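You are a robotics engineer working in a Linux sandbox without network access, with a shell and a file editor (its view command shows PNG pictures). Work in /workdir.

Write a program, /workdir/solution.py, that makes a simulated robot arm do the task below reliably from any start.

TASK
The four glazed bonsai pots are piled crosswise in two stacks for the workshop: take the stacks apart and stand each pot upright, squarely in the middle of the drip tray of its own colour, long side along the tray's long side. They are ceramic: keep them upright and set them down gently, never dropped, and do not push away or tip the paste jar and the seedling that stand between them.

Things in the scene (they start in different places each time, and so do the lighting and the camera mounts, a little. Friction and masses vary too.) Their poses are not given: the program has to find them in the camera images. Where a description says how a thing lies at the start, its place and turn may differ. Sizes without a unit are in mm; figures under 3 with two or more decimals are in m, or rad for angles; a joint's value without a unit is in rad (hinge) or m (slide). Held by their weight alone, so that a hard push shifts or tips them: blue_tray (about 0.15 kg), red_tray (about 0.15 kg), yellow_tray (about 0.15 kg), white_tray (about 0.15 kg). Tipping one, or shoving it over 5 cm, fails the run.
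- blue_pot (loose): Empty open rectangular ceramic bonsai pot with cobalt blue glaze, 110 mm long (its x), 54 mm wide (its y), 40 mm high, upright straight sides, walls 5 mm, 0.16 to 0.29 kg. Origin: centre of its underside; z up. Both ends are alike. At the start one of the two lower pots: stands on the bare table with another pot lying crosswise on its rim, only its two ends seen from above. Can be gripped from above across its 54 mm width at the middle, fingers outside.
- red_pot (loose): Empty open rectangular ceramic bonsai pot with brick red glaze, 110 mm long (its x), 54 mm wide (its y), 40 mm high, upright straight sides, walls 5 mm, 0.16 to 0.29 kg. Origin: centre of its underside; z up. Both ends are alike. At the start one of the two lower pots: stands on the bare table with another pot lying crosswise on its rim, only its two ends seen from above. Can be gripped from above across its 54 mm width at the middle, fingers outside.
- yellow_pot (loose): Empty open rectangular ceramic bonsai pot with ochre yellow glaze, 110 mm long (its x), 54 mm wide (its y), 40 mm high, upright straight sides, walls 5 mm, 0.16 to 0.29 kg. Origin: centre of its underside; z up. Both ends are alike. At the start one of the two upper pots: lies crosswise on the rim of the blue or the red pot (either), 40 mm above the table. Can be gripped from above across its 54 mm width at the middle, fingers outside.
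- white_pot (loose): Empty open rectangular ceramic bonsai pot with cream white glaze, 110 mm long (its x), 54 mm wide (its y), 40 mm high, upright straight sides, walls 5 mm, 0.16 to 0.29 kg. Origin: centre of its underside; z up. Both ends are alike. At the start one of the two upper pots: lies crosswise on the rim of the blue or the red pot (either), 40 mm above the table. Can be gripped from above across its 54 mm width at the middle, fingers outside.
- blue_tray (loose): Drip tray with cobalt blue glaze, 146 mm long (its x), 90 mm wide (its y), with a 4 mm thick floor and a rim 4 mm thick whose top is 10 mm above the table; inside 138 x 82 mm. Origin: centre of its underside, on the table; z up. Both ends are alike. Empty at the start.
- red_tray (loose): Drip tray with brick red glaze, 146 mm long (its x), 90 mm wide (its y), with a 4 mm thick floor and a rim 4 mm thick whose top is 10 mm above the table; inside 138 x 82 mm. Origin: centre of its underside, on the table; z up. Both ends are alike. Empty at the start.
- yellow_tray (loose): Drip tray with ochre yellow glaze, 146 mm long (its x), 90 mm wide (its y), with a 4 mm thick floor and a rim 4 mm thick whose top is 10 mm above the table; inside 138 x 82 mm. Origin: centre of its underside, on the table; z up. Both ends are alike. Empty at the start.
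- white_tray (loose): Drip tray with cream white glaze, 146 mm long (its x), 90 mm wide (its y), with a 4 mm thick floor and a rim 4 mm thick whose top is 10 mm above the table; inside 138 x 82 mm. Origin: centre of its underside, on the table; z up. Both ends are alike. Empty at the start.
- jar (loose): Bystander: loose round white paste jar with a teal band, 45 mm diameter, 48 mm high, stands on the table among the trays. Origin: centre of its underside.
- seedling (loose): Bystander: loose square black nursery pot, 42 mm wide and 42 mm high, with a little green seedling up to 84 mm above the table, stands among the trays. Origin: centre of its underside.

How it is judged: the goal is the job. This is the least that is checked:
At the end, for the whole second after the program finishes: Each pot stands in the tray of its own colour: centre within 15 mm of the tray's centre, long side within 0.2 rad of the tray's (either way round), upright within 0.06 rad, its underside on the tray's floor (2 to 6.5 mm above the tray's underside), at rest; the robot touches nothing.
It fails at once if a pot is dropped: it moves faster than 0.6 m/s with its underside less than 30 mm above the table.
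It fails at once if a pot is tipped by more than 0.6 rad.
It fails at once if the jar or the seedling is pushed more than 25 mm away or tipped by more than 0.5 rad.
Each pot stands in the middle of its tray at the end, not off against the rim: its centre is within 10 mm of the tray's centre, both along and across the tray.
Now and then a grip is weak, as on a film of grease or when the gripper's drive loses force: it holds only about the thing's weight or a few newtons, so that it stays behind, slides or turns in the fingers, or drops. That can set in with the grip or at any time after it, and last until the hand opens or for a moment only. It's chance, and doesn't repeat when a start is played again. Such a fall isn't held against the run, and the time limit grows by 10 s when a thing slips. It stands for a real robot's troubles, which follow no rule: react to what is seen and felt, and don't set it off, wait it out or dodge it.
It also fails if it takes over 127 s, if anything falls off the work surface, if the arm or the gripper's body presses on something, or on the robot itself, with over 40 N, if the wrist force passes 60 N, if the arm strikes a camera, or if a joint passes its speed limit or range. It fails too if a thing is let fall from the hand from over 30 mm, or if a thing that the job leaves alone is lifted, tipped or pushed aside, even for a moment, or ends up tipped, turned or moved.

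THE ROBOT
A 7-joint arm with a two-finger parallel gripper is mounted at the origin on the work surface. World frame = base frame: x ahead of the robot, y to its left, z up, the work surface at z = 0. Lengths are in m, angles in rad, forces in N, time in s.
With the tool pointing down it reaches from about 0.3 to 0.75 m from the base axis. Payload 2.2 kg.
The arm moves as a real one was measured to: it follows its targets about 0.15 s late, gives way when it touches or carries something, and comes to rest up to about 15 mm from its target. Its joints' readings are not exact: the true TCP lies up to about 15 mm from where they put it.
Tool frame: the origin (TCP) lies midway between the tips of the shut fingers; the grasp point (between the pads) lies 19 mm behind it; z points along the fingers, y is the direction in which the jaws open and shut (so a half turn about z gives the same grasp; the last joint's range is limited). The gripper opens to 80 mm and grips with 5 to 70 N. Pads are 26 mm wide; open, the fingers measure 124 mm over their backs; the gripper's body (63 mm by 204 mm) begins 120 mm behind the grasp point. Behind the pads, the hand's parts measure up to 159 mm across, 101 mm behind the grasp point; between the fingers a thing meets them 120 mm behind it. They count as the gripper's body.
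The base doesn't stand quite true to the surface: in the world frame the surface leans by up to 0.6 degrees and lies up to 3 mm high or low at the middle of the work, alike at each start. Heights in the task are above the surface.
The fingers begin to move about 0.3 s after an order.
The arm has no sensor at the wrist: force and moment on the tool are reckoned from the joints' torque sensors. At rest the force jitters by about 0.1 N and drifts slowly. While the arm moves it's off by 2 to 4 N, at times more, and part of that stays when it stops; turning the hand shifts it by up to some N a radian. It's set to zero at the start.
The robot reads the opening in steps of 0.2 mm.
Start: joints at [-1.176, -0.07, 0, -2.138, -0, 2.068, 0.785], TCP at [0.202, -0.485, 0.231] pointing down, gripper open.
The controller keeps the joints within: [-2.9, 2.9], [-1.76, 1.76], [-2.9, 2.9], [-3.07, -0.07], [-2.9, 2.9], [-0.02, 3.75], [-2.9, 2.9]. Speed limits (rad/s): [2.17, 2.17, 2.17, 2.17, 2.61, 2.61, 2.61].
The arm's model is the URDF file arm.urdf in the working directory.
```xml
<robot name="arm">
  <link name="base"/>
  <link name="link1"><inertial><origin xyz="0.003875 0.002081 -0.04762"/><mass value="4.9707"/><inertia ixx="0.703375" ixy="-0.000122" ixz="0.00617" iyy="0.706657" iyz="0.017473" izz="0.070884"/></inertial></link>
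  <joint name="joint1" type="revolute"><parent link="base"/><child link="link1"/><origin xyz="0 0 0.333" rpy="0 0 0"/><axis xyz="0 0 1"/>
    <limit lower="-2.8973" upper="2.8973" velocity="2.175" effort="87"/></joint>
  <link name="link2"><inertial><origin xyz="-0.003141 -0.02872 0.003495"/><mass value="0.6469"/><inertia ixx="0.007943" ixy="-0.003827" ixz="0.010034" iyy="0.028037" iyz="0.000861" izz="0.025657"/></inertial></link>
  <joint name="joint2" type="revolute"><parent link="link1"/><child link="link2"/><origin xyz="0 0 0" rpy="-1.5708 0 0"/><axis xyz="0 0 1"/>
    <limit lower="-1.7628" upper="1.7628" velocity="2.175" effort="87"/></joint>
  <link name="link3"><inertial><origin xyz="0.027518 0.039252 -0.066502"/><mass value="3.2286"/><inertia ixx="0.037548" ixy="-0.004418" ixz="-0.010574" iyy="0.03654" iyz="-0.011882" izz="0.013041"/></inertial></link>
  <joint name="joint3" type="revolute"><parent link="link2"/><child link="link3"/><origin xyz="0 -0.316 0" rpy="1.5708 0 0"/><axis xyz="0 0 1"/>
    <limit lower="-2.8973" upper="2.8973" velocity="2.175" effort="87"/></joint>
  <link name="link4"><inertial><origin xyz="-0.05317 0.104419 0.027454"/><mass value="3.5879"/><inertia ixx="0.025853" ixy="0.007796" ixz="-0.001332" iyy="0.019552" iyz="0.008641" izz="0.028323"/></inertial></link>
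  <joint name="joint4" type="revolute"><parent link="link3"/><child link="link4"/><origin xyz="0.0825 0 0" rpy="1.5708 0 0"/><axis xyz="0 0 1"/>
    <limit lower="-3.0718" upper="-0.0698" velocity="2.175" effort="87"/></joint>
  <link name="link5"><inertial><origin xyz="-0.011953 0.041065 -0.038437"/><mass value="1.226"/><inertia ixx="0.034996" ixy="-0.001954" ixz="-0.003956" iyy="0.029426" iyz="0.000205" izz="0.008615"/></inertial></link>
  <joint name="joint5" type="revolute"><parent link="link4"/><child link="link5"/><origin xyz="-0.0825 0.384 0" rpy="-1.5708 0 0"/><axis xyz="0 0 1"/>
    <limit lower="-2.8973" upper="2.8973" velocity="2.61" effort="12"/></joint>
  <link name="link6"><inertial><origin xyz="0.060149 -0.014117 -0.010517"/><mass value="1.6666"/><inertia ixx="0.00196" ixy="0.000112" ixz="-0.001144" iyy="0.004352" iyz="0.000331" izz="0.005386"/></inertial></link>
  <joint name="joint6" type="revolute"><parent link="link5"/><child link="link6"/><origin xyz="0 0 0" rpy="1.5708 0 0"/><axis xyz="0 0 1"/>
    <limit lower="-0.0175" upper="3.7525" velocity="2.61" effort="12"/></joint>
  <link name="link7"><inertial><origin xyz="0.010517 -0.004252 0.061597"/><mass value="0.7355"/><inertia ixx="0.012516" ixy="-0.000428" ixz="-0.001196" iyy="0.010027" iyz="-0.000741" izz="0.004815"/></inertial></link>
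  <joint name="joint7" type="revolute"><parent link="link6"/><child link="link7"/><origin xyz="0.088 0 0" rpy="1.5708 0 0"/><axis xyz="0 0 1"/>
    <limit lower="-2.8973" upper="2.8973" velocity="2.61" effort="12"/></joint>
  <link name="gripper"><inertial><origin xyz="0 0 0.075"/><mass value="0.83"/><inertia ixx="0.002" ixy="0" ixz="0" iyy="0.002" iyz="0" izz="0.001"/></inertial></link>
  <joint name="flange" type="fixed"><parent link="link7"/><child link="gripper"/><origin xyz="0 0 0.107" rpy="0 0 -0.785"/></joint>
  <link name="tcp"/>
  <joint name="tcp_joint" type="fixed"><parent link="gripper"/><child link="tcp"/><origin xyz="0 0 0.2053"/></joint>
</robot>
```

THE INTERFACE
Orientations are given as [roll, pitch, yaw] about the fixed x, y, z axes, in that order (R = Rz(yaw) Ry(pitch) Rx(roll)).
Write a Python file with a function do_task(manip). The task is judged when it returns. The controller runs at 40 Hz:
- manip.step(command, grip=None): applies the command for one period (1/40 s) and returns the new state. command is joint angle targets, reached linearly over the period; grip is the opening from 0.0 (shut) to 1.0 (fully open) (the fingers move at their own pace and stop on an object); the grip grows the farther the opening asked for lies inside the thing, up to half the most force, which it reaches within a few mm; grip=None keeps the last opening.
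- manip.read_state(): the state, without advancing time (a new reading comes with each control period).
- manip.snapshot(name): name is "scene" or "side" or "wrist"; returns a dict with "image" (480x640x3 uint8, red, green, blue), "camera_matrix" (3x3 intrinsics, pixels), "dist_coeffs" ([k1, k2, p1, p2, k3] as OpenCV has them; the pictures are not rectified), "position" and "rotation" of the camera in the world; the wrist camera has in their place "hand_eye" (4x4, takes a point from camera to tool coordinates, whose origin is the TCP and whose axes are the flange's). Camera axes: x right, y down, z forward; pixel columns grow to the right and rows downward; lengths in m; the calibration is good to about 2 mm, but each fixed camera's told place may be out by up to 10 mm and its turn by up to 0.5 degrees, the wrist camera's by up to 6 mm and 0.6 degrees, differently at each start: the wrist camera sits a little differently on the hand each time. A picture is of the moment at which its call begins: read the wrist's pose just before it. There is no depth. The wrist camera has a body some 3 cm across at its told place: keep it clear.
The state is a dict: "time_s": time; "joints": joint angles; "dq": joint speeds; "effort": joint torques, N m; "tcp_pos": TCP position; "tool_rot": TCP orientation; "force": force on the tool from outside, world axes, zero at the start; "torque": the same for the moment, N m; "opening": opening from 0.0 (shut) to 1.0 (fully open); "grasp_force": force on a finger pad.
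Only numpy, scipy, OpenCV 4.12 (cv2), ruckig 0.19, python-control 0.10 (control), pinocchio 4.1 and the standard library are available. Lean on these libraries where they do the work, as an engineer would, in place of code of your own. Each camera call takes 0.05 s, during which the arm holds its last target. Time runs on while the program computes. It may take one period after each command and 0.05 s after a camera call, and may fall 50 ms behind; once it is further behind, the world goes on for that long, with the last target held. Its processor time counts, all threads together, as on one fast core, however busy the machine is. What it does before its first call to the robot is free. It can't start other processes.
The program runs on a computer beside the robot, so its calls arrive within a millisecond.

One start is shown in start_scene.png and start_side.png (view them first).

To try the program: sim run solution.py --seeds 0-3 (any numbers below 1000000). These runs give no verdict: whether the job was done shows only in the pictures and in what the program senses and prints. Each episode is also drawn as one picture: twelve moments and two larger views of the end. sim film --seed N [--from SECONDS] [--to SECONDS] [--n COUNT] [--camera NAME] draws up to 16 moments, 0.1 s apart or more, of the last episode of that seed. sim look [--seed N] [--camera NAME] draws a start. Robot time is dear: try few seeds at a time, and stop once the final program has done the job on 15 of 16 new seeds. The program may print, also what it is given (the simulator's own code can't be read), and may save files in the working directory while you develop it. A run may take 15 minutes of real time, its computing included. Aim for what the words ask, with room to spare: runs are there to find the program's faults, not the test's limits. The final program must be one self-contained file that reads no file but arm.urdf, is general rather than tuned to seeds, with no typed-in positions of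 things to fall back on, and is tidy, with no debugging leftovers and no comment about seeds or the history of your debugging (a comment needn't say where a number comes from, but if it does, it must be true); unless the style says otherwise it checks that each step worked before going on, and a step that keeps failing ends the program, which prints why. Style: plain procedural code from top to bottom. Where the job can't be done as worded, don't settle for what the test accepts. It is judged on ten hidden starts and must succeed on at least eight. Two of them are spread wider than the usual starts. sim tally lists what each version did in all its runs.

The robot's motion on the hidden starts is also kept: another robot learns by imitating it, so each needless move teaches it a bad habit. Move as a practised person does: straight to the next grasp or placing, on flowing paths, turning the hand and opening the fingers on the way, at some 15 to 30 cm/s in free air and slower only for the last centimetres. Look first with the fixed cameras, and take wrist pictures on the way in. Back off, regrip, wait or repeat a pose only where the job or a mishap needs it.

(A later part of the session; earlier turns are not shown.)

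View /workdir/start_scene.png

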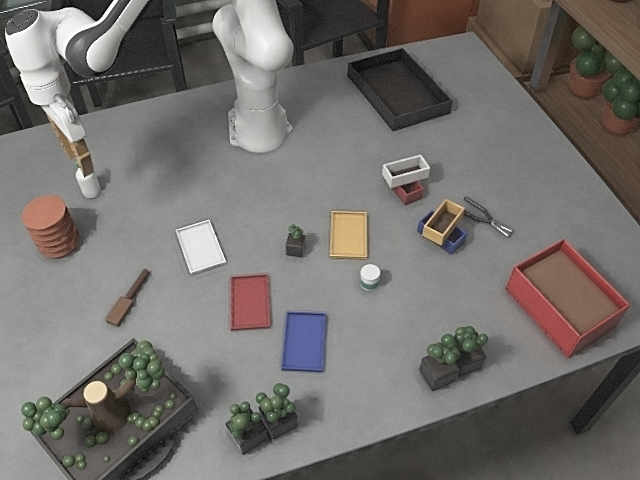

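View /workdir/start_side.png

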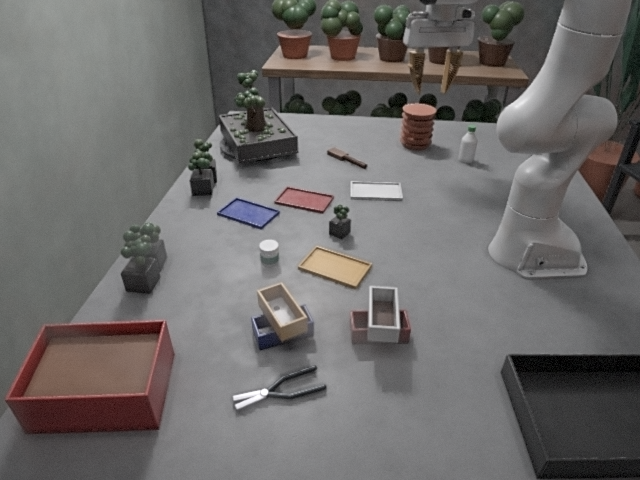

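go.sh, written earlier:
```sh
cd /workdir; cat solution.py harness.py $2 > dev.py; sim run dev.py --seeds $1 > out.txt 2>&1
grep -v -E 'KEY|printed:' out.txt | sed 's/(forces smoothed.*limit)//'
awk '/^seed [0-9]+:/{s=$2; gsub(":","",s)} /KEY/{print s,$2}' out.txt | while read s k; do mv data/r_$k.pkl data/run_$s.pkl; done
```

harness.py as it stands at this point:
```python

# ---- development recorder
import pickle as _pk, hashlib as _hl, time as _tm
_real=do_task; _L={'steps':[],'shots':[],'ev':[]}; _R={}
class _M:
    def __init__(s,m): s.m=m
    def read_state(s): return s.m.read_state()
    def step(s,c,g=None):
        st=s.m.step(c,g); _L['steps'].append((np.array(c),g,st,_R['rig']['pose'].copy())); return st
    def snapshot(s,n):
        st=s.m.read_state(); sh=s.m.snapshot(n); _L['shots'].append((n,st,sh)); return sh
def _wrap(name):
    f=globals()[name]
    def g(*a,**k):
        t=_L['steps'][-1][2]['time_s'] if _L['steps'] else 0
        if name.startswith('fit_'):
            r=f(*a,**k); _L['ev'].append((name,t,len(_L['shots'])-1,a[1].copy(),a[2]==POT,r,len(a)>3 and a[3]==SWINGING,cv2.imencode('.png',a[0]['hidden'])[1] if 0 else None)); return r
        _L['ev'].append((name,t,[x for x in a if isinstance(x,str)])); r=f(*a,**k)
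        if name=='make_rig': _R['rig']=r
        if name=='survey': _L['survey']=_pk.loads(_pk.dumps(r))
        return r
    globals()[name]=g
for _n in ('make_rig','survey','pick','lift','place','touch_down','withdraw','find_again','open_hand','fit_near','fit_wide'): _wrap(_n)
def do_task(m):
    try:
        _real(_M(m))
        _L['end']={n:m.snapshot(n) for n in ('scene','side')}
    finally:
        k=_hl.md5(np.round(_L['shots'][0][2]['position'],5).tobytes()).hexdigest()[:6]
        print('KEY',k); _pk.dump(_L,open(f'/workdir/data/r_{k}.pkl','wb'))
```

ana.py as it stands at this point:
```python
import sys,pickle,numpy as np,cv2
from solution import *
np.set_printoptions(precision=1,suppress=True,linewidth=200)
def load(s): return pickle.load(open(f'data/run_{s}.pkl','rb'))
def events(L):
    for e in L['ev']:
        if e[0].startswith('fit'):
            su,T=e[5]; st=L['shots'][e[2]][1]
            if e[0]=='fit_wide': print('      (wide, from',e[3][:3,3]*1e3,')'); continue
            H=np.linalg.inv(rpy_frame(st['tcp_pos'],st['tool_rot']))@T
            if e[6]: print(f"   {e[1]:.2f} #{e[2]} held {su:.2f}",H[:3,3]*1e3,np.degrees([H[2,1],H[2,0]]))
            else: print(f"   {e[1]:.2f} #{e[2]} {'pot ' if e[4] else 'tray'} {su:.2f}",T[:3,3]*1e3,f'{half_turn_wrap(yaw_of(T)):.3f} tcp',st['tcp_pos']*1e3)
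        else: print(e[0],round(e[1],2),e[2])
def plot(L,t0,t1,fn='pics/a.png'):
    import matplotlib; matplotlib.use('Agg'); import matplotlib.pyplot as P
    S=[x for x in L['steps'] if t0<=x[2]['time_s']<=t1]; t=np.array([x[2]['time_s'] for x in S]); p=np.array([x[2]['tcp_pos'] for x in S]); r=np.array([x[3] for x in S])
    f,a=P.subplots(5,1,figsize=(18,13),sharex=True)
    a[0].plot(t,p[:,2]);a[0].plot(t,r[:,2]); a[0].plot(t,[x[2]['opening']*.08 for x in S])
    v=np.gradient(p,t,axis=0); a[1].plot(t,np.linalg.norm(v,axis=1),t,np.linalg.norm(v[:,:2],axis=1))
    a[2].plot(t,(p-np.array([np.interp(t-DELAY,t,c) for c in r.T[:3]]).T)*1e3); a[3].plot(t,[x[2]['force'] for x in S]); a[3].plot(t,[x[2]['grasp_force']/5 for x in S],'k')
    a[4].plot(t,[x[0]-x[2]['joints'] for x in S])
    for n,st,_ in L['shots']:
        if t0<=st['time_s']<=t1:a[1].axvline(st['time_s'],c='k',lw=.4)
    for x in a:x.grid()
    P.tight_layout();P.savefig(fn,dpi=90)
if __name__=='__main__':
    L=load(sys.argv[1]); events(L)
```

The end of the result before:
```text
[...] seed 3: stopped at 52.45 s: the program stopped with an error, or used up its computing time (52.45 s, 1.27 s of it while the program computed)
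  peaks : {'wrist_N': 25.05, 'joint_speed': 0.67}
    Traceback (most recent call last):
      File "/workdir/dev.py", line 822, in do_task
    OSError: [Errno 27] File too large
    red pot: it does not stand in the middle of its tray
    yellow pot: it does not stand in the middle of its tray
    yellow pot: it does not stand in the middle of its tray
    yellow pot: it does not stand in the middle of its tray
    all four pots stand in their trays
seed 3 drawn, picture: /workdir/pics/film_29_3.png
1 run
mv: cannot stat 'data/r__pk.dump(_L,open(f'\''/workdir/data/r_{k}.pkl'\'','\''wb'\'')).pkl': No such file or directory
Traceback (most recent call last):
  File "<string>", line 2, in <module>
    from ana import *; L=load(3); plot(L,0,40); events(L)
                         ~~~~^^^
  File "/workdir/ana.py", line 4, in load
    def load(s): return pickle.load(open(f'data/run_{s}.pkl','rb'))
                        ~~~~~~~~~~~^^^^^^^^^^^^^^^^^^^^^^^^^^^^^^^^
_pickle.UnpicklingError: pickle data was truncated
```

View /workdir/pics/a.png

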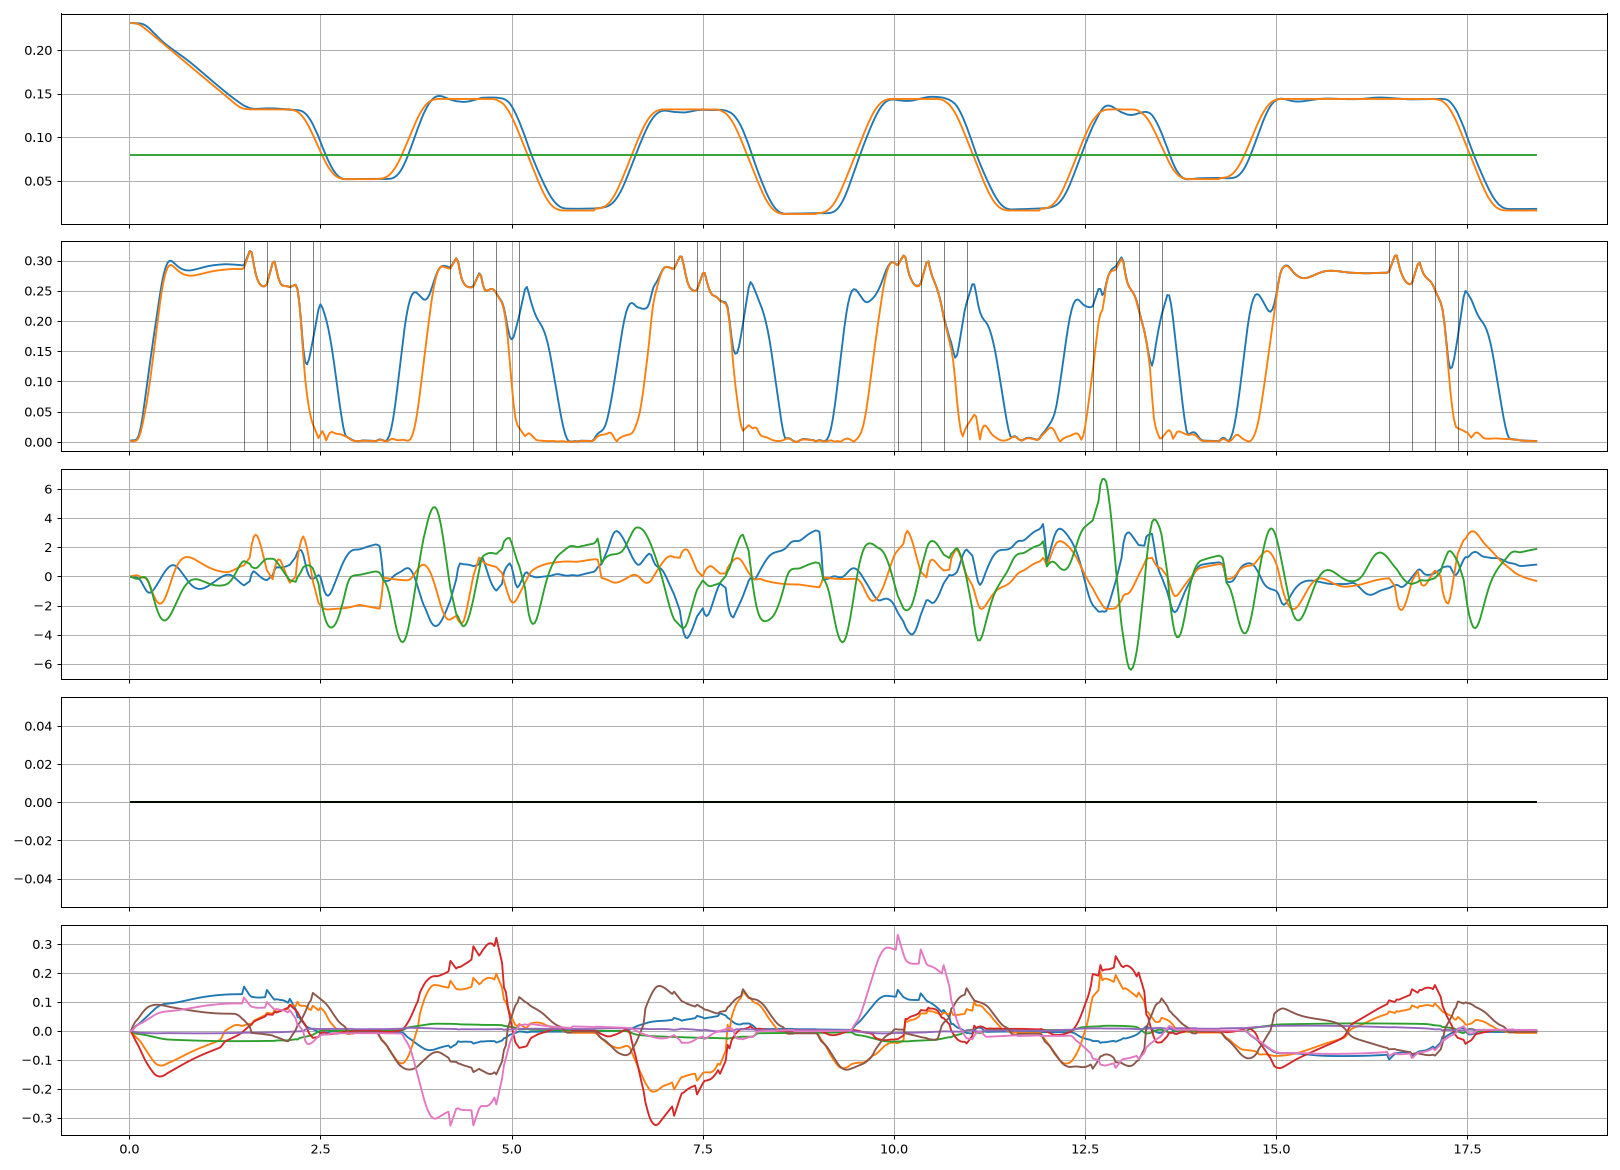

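```bash
cd /workdir; rm -f data/r_*.pkl data/run_3.pkl; python - <<'E'
s=open('harness.py').read()
s=s.replace("        print('KEY',k); _pk","""        for _n,_s,_h in _L['shots']: _h['image']=cv2.imencode('.jpg',_h['image'],[1,98,cv2.IMWRITE_JPEG_SAMPLING_FACTOR,cv2.IMWRITE_JPEG_SAMPLING_FACTOR_444])[1]
        print('KE'+'Y',k); _pk""")
open('harness.py','w').write(s)
s=open('ana.py').read()
s=s.replace("def load(s): return pickle.load(open(f'data/run_{s}.pkl','rb'))","""def load(s):
    L=pickle.load(open(f'data/run_{s}.pkl','rb'))
    for n,st,sh in L['shots']: sh['image']=cv2.imdecode(sh['image'],1)
    return L
class Replay:
    def __init__(s,L,i): s.x=L['shots'][i]
    def read_state(s): return s.x[1]
    def snapshot(s,n): return s.x[2]
def wview(L,i): return wrist_view({'manip':Replay(L,i)})
def draw(im,v,T,shape,col,k=1):
    p,_=edge_points(v,T,shape,0.004)
    for q in project(v,apply(T,p)): cv2.circle(im,tuple(np.round((q+.5)*k-.5).astype(int)),1 if k>1 else 0,col,-1)
def show(L,ids,fn='pics/b.png',k=2,crop=(40,340,170,490),cols=3):
    ims=[]
    for i in ids:
        v,_=wview(L,i); im=cv2.resize(v['image'].astype(np.uint8)[:,:,::-1],None,fx=k,fy=k,interpolation=cv2.INTER_CUBIC); last={}
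        for e in L['ev']:
            if e[0].startswith('fit') and e[2]==i: last[e[4]]=e[5][1]
        if True in last: draw(im,v,last[True],POT,(0,255,0),k)
        if False in last: draw(im,behind(v,last[True],4),last[False],TRAY,(255,255,0),k)
        im=im[crop[0]*k:crop[1]*k,crop[2]*k:crop[3]*k].copy(); cv2.putText(im,str(i),(5,25),0,.8,(0,0,255),2); ims.append(im)
    ims+=[ims[0]*0]*(-len(ims)%cols)
    cv2.imwrite(fn,np.vstack([np.hstack(ims[i:i+cols]) for i in range(0,len(ims),cols)]))""")
open('ana.py','w').write(s)
E
echo "ATTEMPTS=2" > extra.py; bash go.sh 3 extra.py;  python -c "
from ana import *; L=load(3); plot(L,0,25); events(L)"
```

View /workdir/pics/a.png

```text
seed 3: ran (22.32 s, 0.88 s of it while the program computed)
  peaks : {'wrist_N': 24.88, 'joint_speed': 0.67}
    red pot: it does not stand in the middle of its tray
    red pot: it slipped in the fingers while being lifted
    stopped: the red pot is not in its tray after 2 attempts
seed 3 drawn, picture: /workdir/pics/film_30_3.png
1 run
make_rig 0 []
survey 0 []
pick 0 ['white']
   2.13 #1 pot  0.96 [445.8  -6.3  30.3] -0.924 tcp [ 358.3 -201.6  138.8]
      (wide, from [451.9 -14.1  40. ] )
   2.43 #2 pot  0.99 [447.7 -12.2  37.9] -0.909 tcp [ 394.  -124.6  130.9]
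   2.73 #3 pot  0.91 [450.4 -13.9  39.7] -0.903 tcp [424.8 -50.4 132.9]
   3.03 #4 pot  0.92 [451.8 -13.9  40.3] -0.908 tcp [445.1 -12.1 108.9]
   3.53 #4 pot  0.50 [448.5  -6.2  -5.2] -0.029 tcp [445.1 -12.1 108.9]
   3.53 #4 pot  0.59 [444.1  -2.7  -7.2] 0.453 tcp [445.1 -12.1 108.9]
   3.53 #4 pot  0.87 [451.3  -8.8   0.5] 0.621 tcp [445.1 -12.1 108.9]
   3.53 #4 pot  0.88 [451.4  -8.8   0.6] 0.621 tcp [445.1 -12.1 108.9]
   3.53 #4 pot  0.73 [452.2 -10.8  -0.9] 0.679 tcp [445.1 -12.1 108.9]
   3.53 #4 pot  0.50 [460.  -18.9 -10.1] 1.059 tcp [445.1 -12.1 108.9]
   3.53 #4 pot  0.41 [467.5  -4.1 -12.3] 1.348 tcp [445.1 -12.1 108.9]
lift 3.88 []
   4.26 #5 held 0.89 [-4.6  0.3 10.5] [ 0.  -0.4]
place 4.26 ['white']
   4.88 #6 held 0.87 [-4.9  0.3 11.2] [ 0.  -0.1]
   4.88 #6 tray 0.86 [ 708.8 -161.    -2.1] 0.386 tcp [532.  -62.9 143.6]
      (wide, from [ 708.8 -157.1    0. ] )
   5.18 #7 held 0.88 [-4.8  0.3 11. ] [ 0.  -0.1]
   5.18 #7 tray 0.93 [ 706.2 -163.     6.6] 0.391 tcp [606.3 -97.8 141.8]
   5.48 #8 held 0.83 [-4.7  0.3 10.7] [ 0.  -0.2]
   5.48 #8 tray 0.94 [ 709.1 -168.1   11.3] 0.389 tcp [ 674.4 -133.8  145.1]
   5.78 #9 held 0.77 [-4.3  0.2 10.3] [ 0.  -0.3]
   5.78 #9 tray 0.98 [ 708.2 -169.8    7.8] 0.389 tcp [ 710.  -165.7  116.7]
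touch_down 5.93 []
open_hand 7.66 []
withdraw 8.13 ['white']
   8.58 #10 pot  0.74 [ 709.6 -170.6    8.7] 0.381 tcp [ 718.9 -169.2   54.8]
   8.58 #10 tray 0.90 [ 706.5 -164.7    4.5] 0.391 tcp [ 718.9 -169.2   54.8]
pick 8.58 ['red']
   9.26 #11 pot  0.82 [440.1 -16.9  -9.6] 0.597 tcp [ 619.3 -112.4  131.7]
      (wide, from [451.4  -8.8   0.6] )
   9.56 #12 pot  0.84 [445.  -15.4  -6.6] 0.607 tcp [548.6 -76.1 132. ]
   9.86 #13 pot  0.81 [449.7 -13.4   0. ] 0.611 tcp [482.1 -43.3 131.8]
   10.16 #14 pot  0.88 [451.  -11.1   0.9] 0.613 tcp [445.  -15.9 114.7]
lift 11.11 []
   11.48 #15 held 0.74 [-1.   0.4 11. ] [-0.   0.1]
place 11.48 ['red']
   12.21 #16 held 0.74 [-1.4  0.4 11.5] [-0.   0.5]
   12.21 #16 tray 0.88 [354.9 284.5 -14.3] -0.238 tcp [424.1  80.6 143.2]
      (wide, from [364.3 277.5   0. ] )
   12.51 #17 held 0.81 [-1.4  0.3 11.5] [-0.   0.6]
   12.51 #17 tray 0.90 [358.9 284.8 -12.6] -0.235 tcp [401.4 160.1 143.9]
   12.81 #18 held 0.83 [-1.3  0.3 11.3] [-0.   0.5]
   12.81 #18 tray 0.94 [362.  287.8 -25.8] -0.236 tcp [380.2 238.7 145.5]
   13.11 #19 held 0.81 [-1.2  0.2 11.2] [-0.   0.4]
   13.11 #19 tray 0.96 [365.  285.6 -10.1] -0.241 tcp [365.4 287.4 127.9]
touch_down 13.38 []
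open_hand 13.78 []
withdraw 14.26 ['red']
   14.71 #20 pot  0.81 [370.6 286.3   5. ] -0.244 tcp [373.9 289.4  50.6]
   14.71 #20 tray 0.92 [362.2 286.8  -7.2] -0.236 tcp [373.9 289.4  50.6]
   14.83 #21 pot  0.86 [371.5 285.9   5.5] -0.247 tcp [373.1 288.8  81.7]
   14.83 #21 tray 0.93 [363.  286.3  -8.6] -0.238 tcp [373.1 288.8  81.7]
   14.93 #22 pot  0.83 [372.3 285.6   5.2] -0.247 tcp [371.7 287.7 105.6]
   14.93 #22 tray 0.94 [363.9 285.9  -8.9] -0.238 tcp [371.7 287.7 105.6]
find_again 14.93 ['red']
   15.46 #23 pot  0.83 [374.2 284.6   5.3] -0.252 tcp [371.6 287.7 159.8]
      (wide, from [366.  278.1   4. ] )
   15.46 #23 pot  0.83 [374.1 284.7   5. ] -0.253 tcp [371.6 287.7 159.8]
      (wide, from [379.5 277.8   4. ] )
   15.46 #23 pot  0.83 [374.1 284.7   5.1] -0.254 tcp [371.6 287.7 159.8]
      (wide, from [380.5 278.7   4. ] )
   15.46 #23 pot  0.84 [381.2 281.5  33.3] -0.252 tcp [371.6 287.7 159.8]
      (wide, from [380.5 278.7  40. ] )
   15.46 #23 pot  0.81 [381.3 281.5  32.8] -0.253 tcp [371.6 287.7 159.8]
      (wide, from [382.8 276.7  40. ] )
   15.46 #23 pot  0.75 [386.5 278.9  58.8] -0.255 tcp [371.6 287.7 159.8]
      (wide, from [383.8 291.1  40. ] )
   15.46 #23 pot  0.79 [380.7 278.   40.7] -0.250 tcp [371.6 287.7 159.8]
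   15.46 #23 pot  0.74 [381.  278.2  42. ] -0.251 tcp [371.6 287.7 159.8]
   15.46 #23 pot  0.74 [386.3 280.5  42.4] -0.248 tcp [371.6 287.7 159.8]
   15.46 #23 pot  0.78 [382.  283.5  33.7] -0.252 tcp [371.6 287.7 159.8]
   15.46 #23 pot  0.81 [380.8 281.6  30.3] -0.251 tcp [371.6 287.7 159.8]
   15.46 #23 pot  0.80 [372.1 283.9  33.4] -0.254 tcp [371.6 287.7 159.8]
   15.46 #23 pot  0.77 [391.2 278.8  41.5] -0.257 tcp [371.6 287.7 159.8]
   15.46 #23 pot  0.84 [372.5 284.   31.3] -0.234 tcp [371.6 287.7 159.8]
pick 15.46 ['red']
   15.76 #24 pot  0.85 [381.  281.6  33.1] -0.251 tcp [371.7 287.7 161.2]
      (wide, from [381.2 281.5  33.3] )
   16.06 #25 pot  0.80 [384.1 280.1  31.1] -0.251 tcp [380.5 279.7 132.8]
lift 16.98 []
   17.36 #26 held 0.72 [-2.1 -2.1 22.7] [0.  0.8]
   17.36 #26 held 0.62 [7.1 1.2 6.9] [  0.2 -22.1]
   17.36 #26 held 0.77 [-6.1 -1.  25.6] [  0.2 -11.3]
   17.36 #26 held 0.72 [-2.1 -2.1 23.2] [0.  0.4]
   17.36 #26 held 0.56 [-2.7 -1.6 16.8] [-0.2 11.3]
   17.36 #26 held 0.57 [-11.4   0.6  26.5] [-0.4 21.2]
   17.36 #26 held 0.58 [10.6 -1.2 23.3] [  0.9 -21.9]
   17.36 #26 held 0.78 [-4.7 -0.8 29.9] [ 0.3 -9.9]
   17.36 #26 held 0.75 [-10.3   0.1  33.3] [ 0. -0.]
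   17.36 #26 held 0.59 [-4.4  0.8 25.7] [-0.2 11.8]
   17.36 #26 held 0.60 [-11.7   1.5  29.8] [-0. 22.]
   17.36 #26 held 0.78 [-4.9 -0.7 29.8] [ 0.3 -9.7]
   18.31 #27 held 0.73 [-10.6  -0.7  31.8] [ 0.3 -9. ]
touch_down 18.31 []
open_hand 19.38 []
find_again 19.88 ['red']
   20.76 #28 pot  0.87 [377.1 284.    5.2] -0.199 tcp [384.3 280.3 163.5]
      (wide, from [369.1 276.4   4. ] )
   20.76 #28 pot  0.87 [377.  284.    4.9] -0.199 tcp [384.3 280.3 163.5]
      (wide, from [383.5 276.9   4. ] )
   20.76 #28 pot  0.87 [377.1 284.    5.1] -0.199 tcp [384.3 280.3 163.5]
      (wide, from [369.9 281.3   4. ] )
   20.76 #28 pot  0.76 [390.5 277.5  54.3] -0.213 tcp [384.3 280.3 163.5]
      (wide, from [383.5 276.9  40. ] )
   20.76 #28 pot  0.76 [390.5 277.4  54.3] -0.214 tcp [384.3 280.3 163.5]
      (wide, from [386.5 275.9  40. ] )
   20.76 #28 pot  0.78 [390.5 277.6  54.2] -0.215 tcp [384.3 280.3 163.5]
      (wide, from [388.1 283.4  40. ] )
   20.76 #28 pot  0.82 [376.3 281.    4.8] -0.197 tcp [384.3 280.3 163.5]
   20.76 #28 pot  0.83 [376.5 282.    4.4] -0.199 tcp [384.3 280.3 163.5]
   20.76 #28 pot  0.80 [375.4 278.4   3.6] -0.194 tcp [384.3 280.3 163.5]
   20.76 #28 pot  0.78 [382.1 284.4  15.9] -0.205 tcp [384.3 280.3 163.5]
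   20.76 #28 pot  0.86 [381.7 283.   11.3] -0.200 tcp [384.3 280.3 163.5]
   20.76 #28 pot  0.81 [367.5 285.9   8.6] -0.202 tcp [384.3 280.3 163.5]
   20.76 #28 pot  0.73 [382.8 283.    5.1] -0.205 tcp [384.3 280.3 163.5]
   20.76 #28 pot  0.84 [365.8 286.3   9.3] -0.201 tcp [384.3 280.3 163.5]
```

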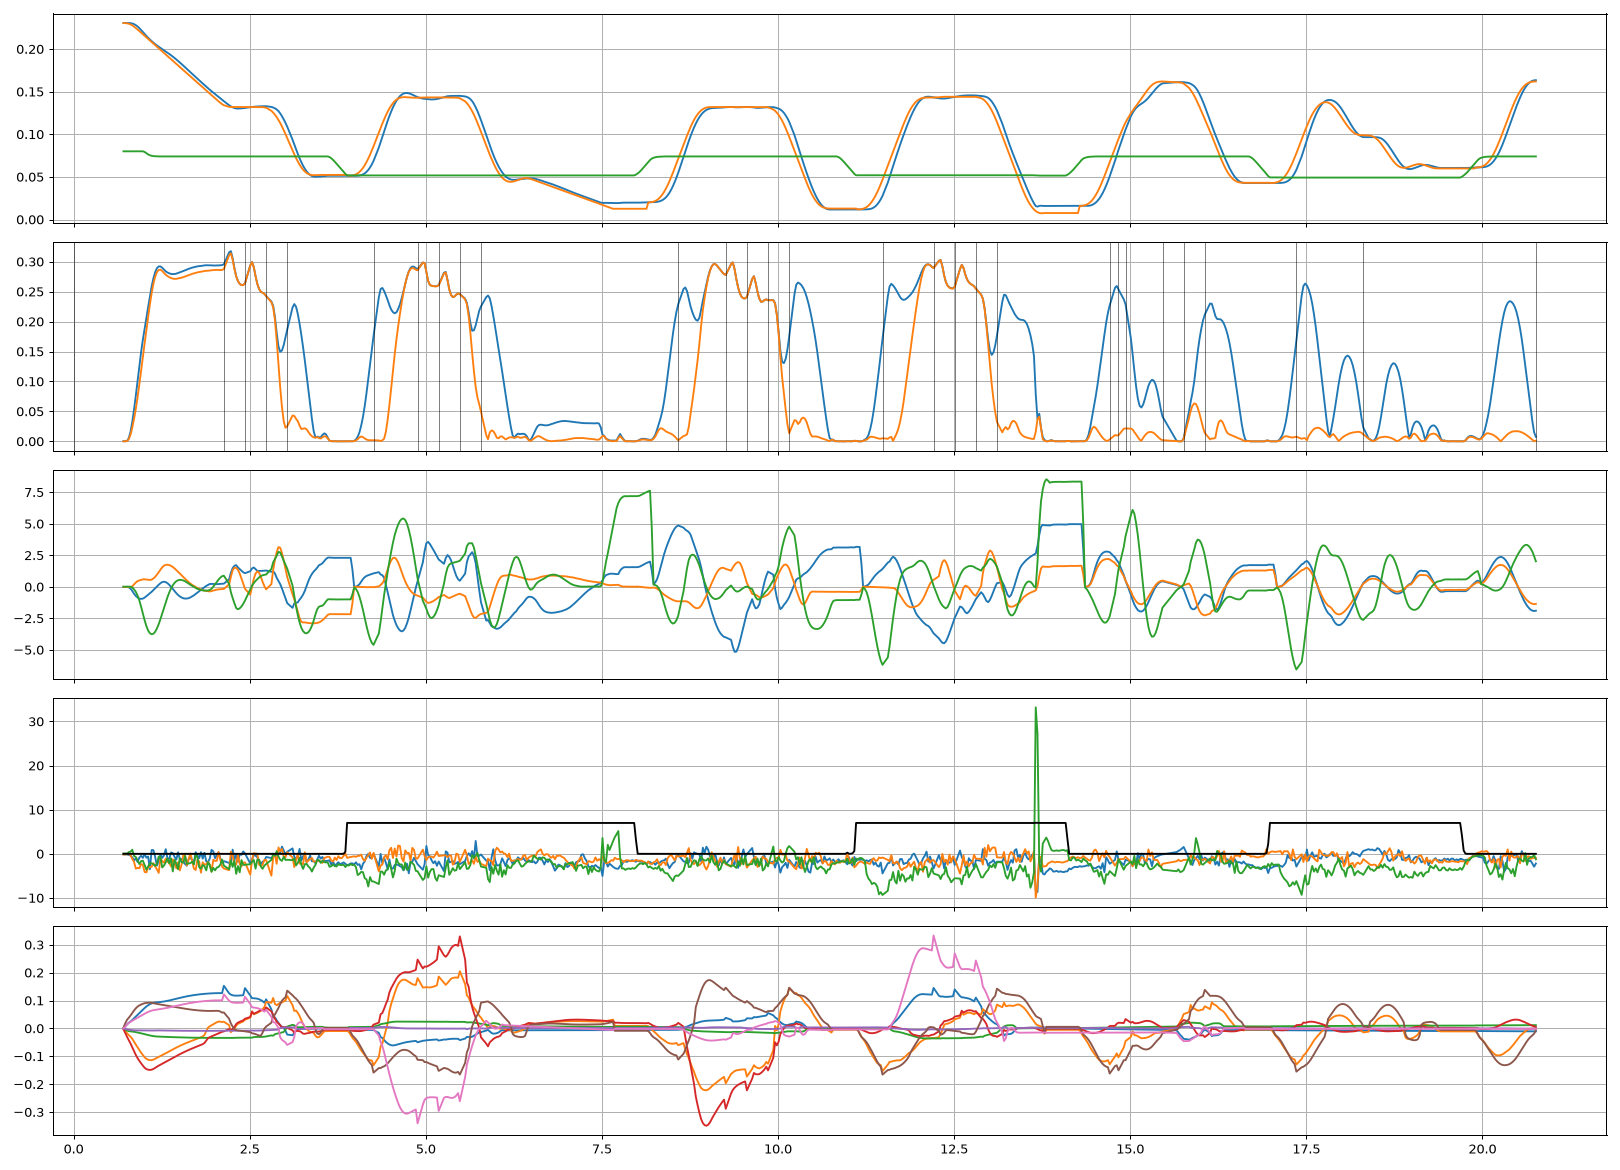

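```bash
cd /workdir; python -c "
from ana import *; L=load(3); show(L,[9,10,16,17,18,19,21,25,14],k=2,crop=(30,370,160,480))"
```

View /workdir/pics/b.png

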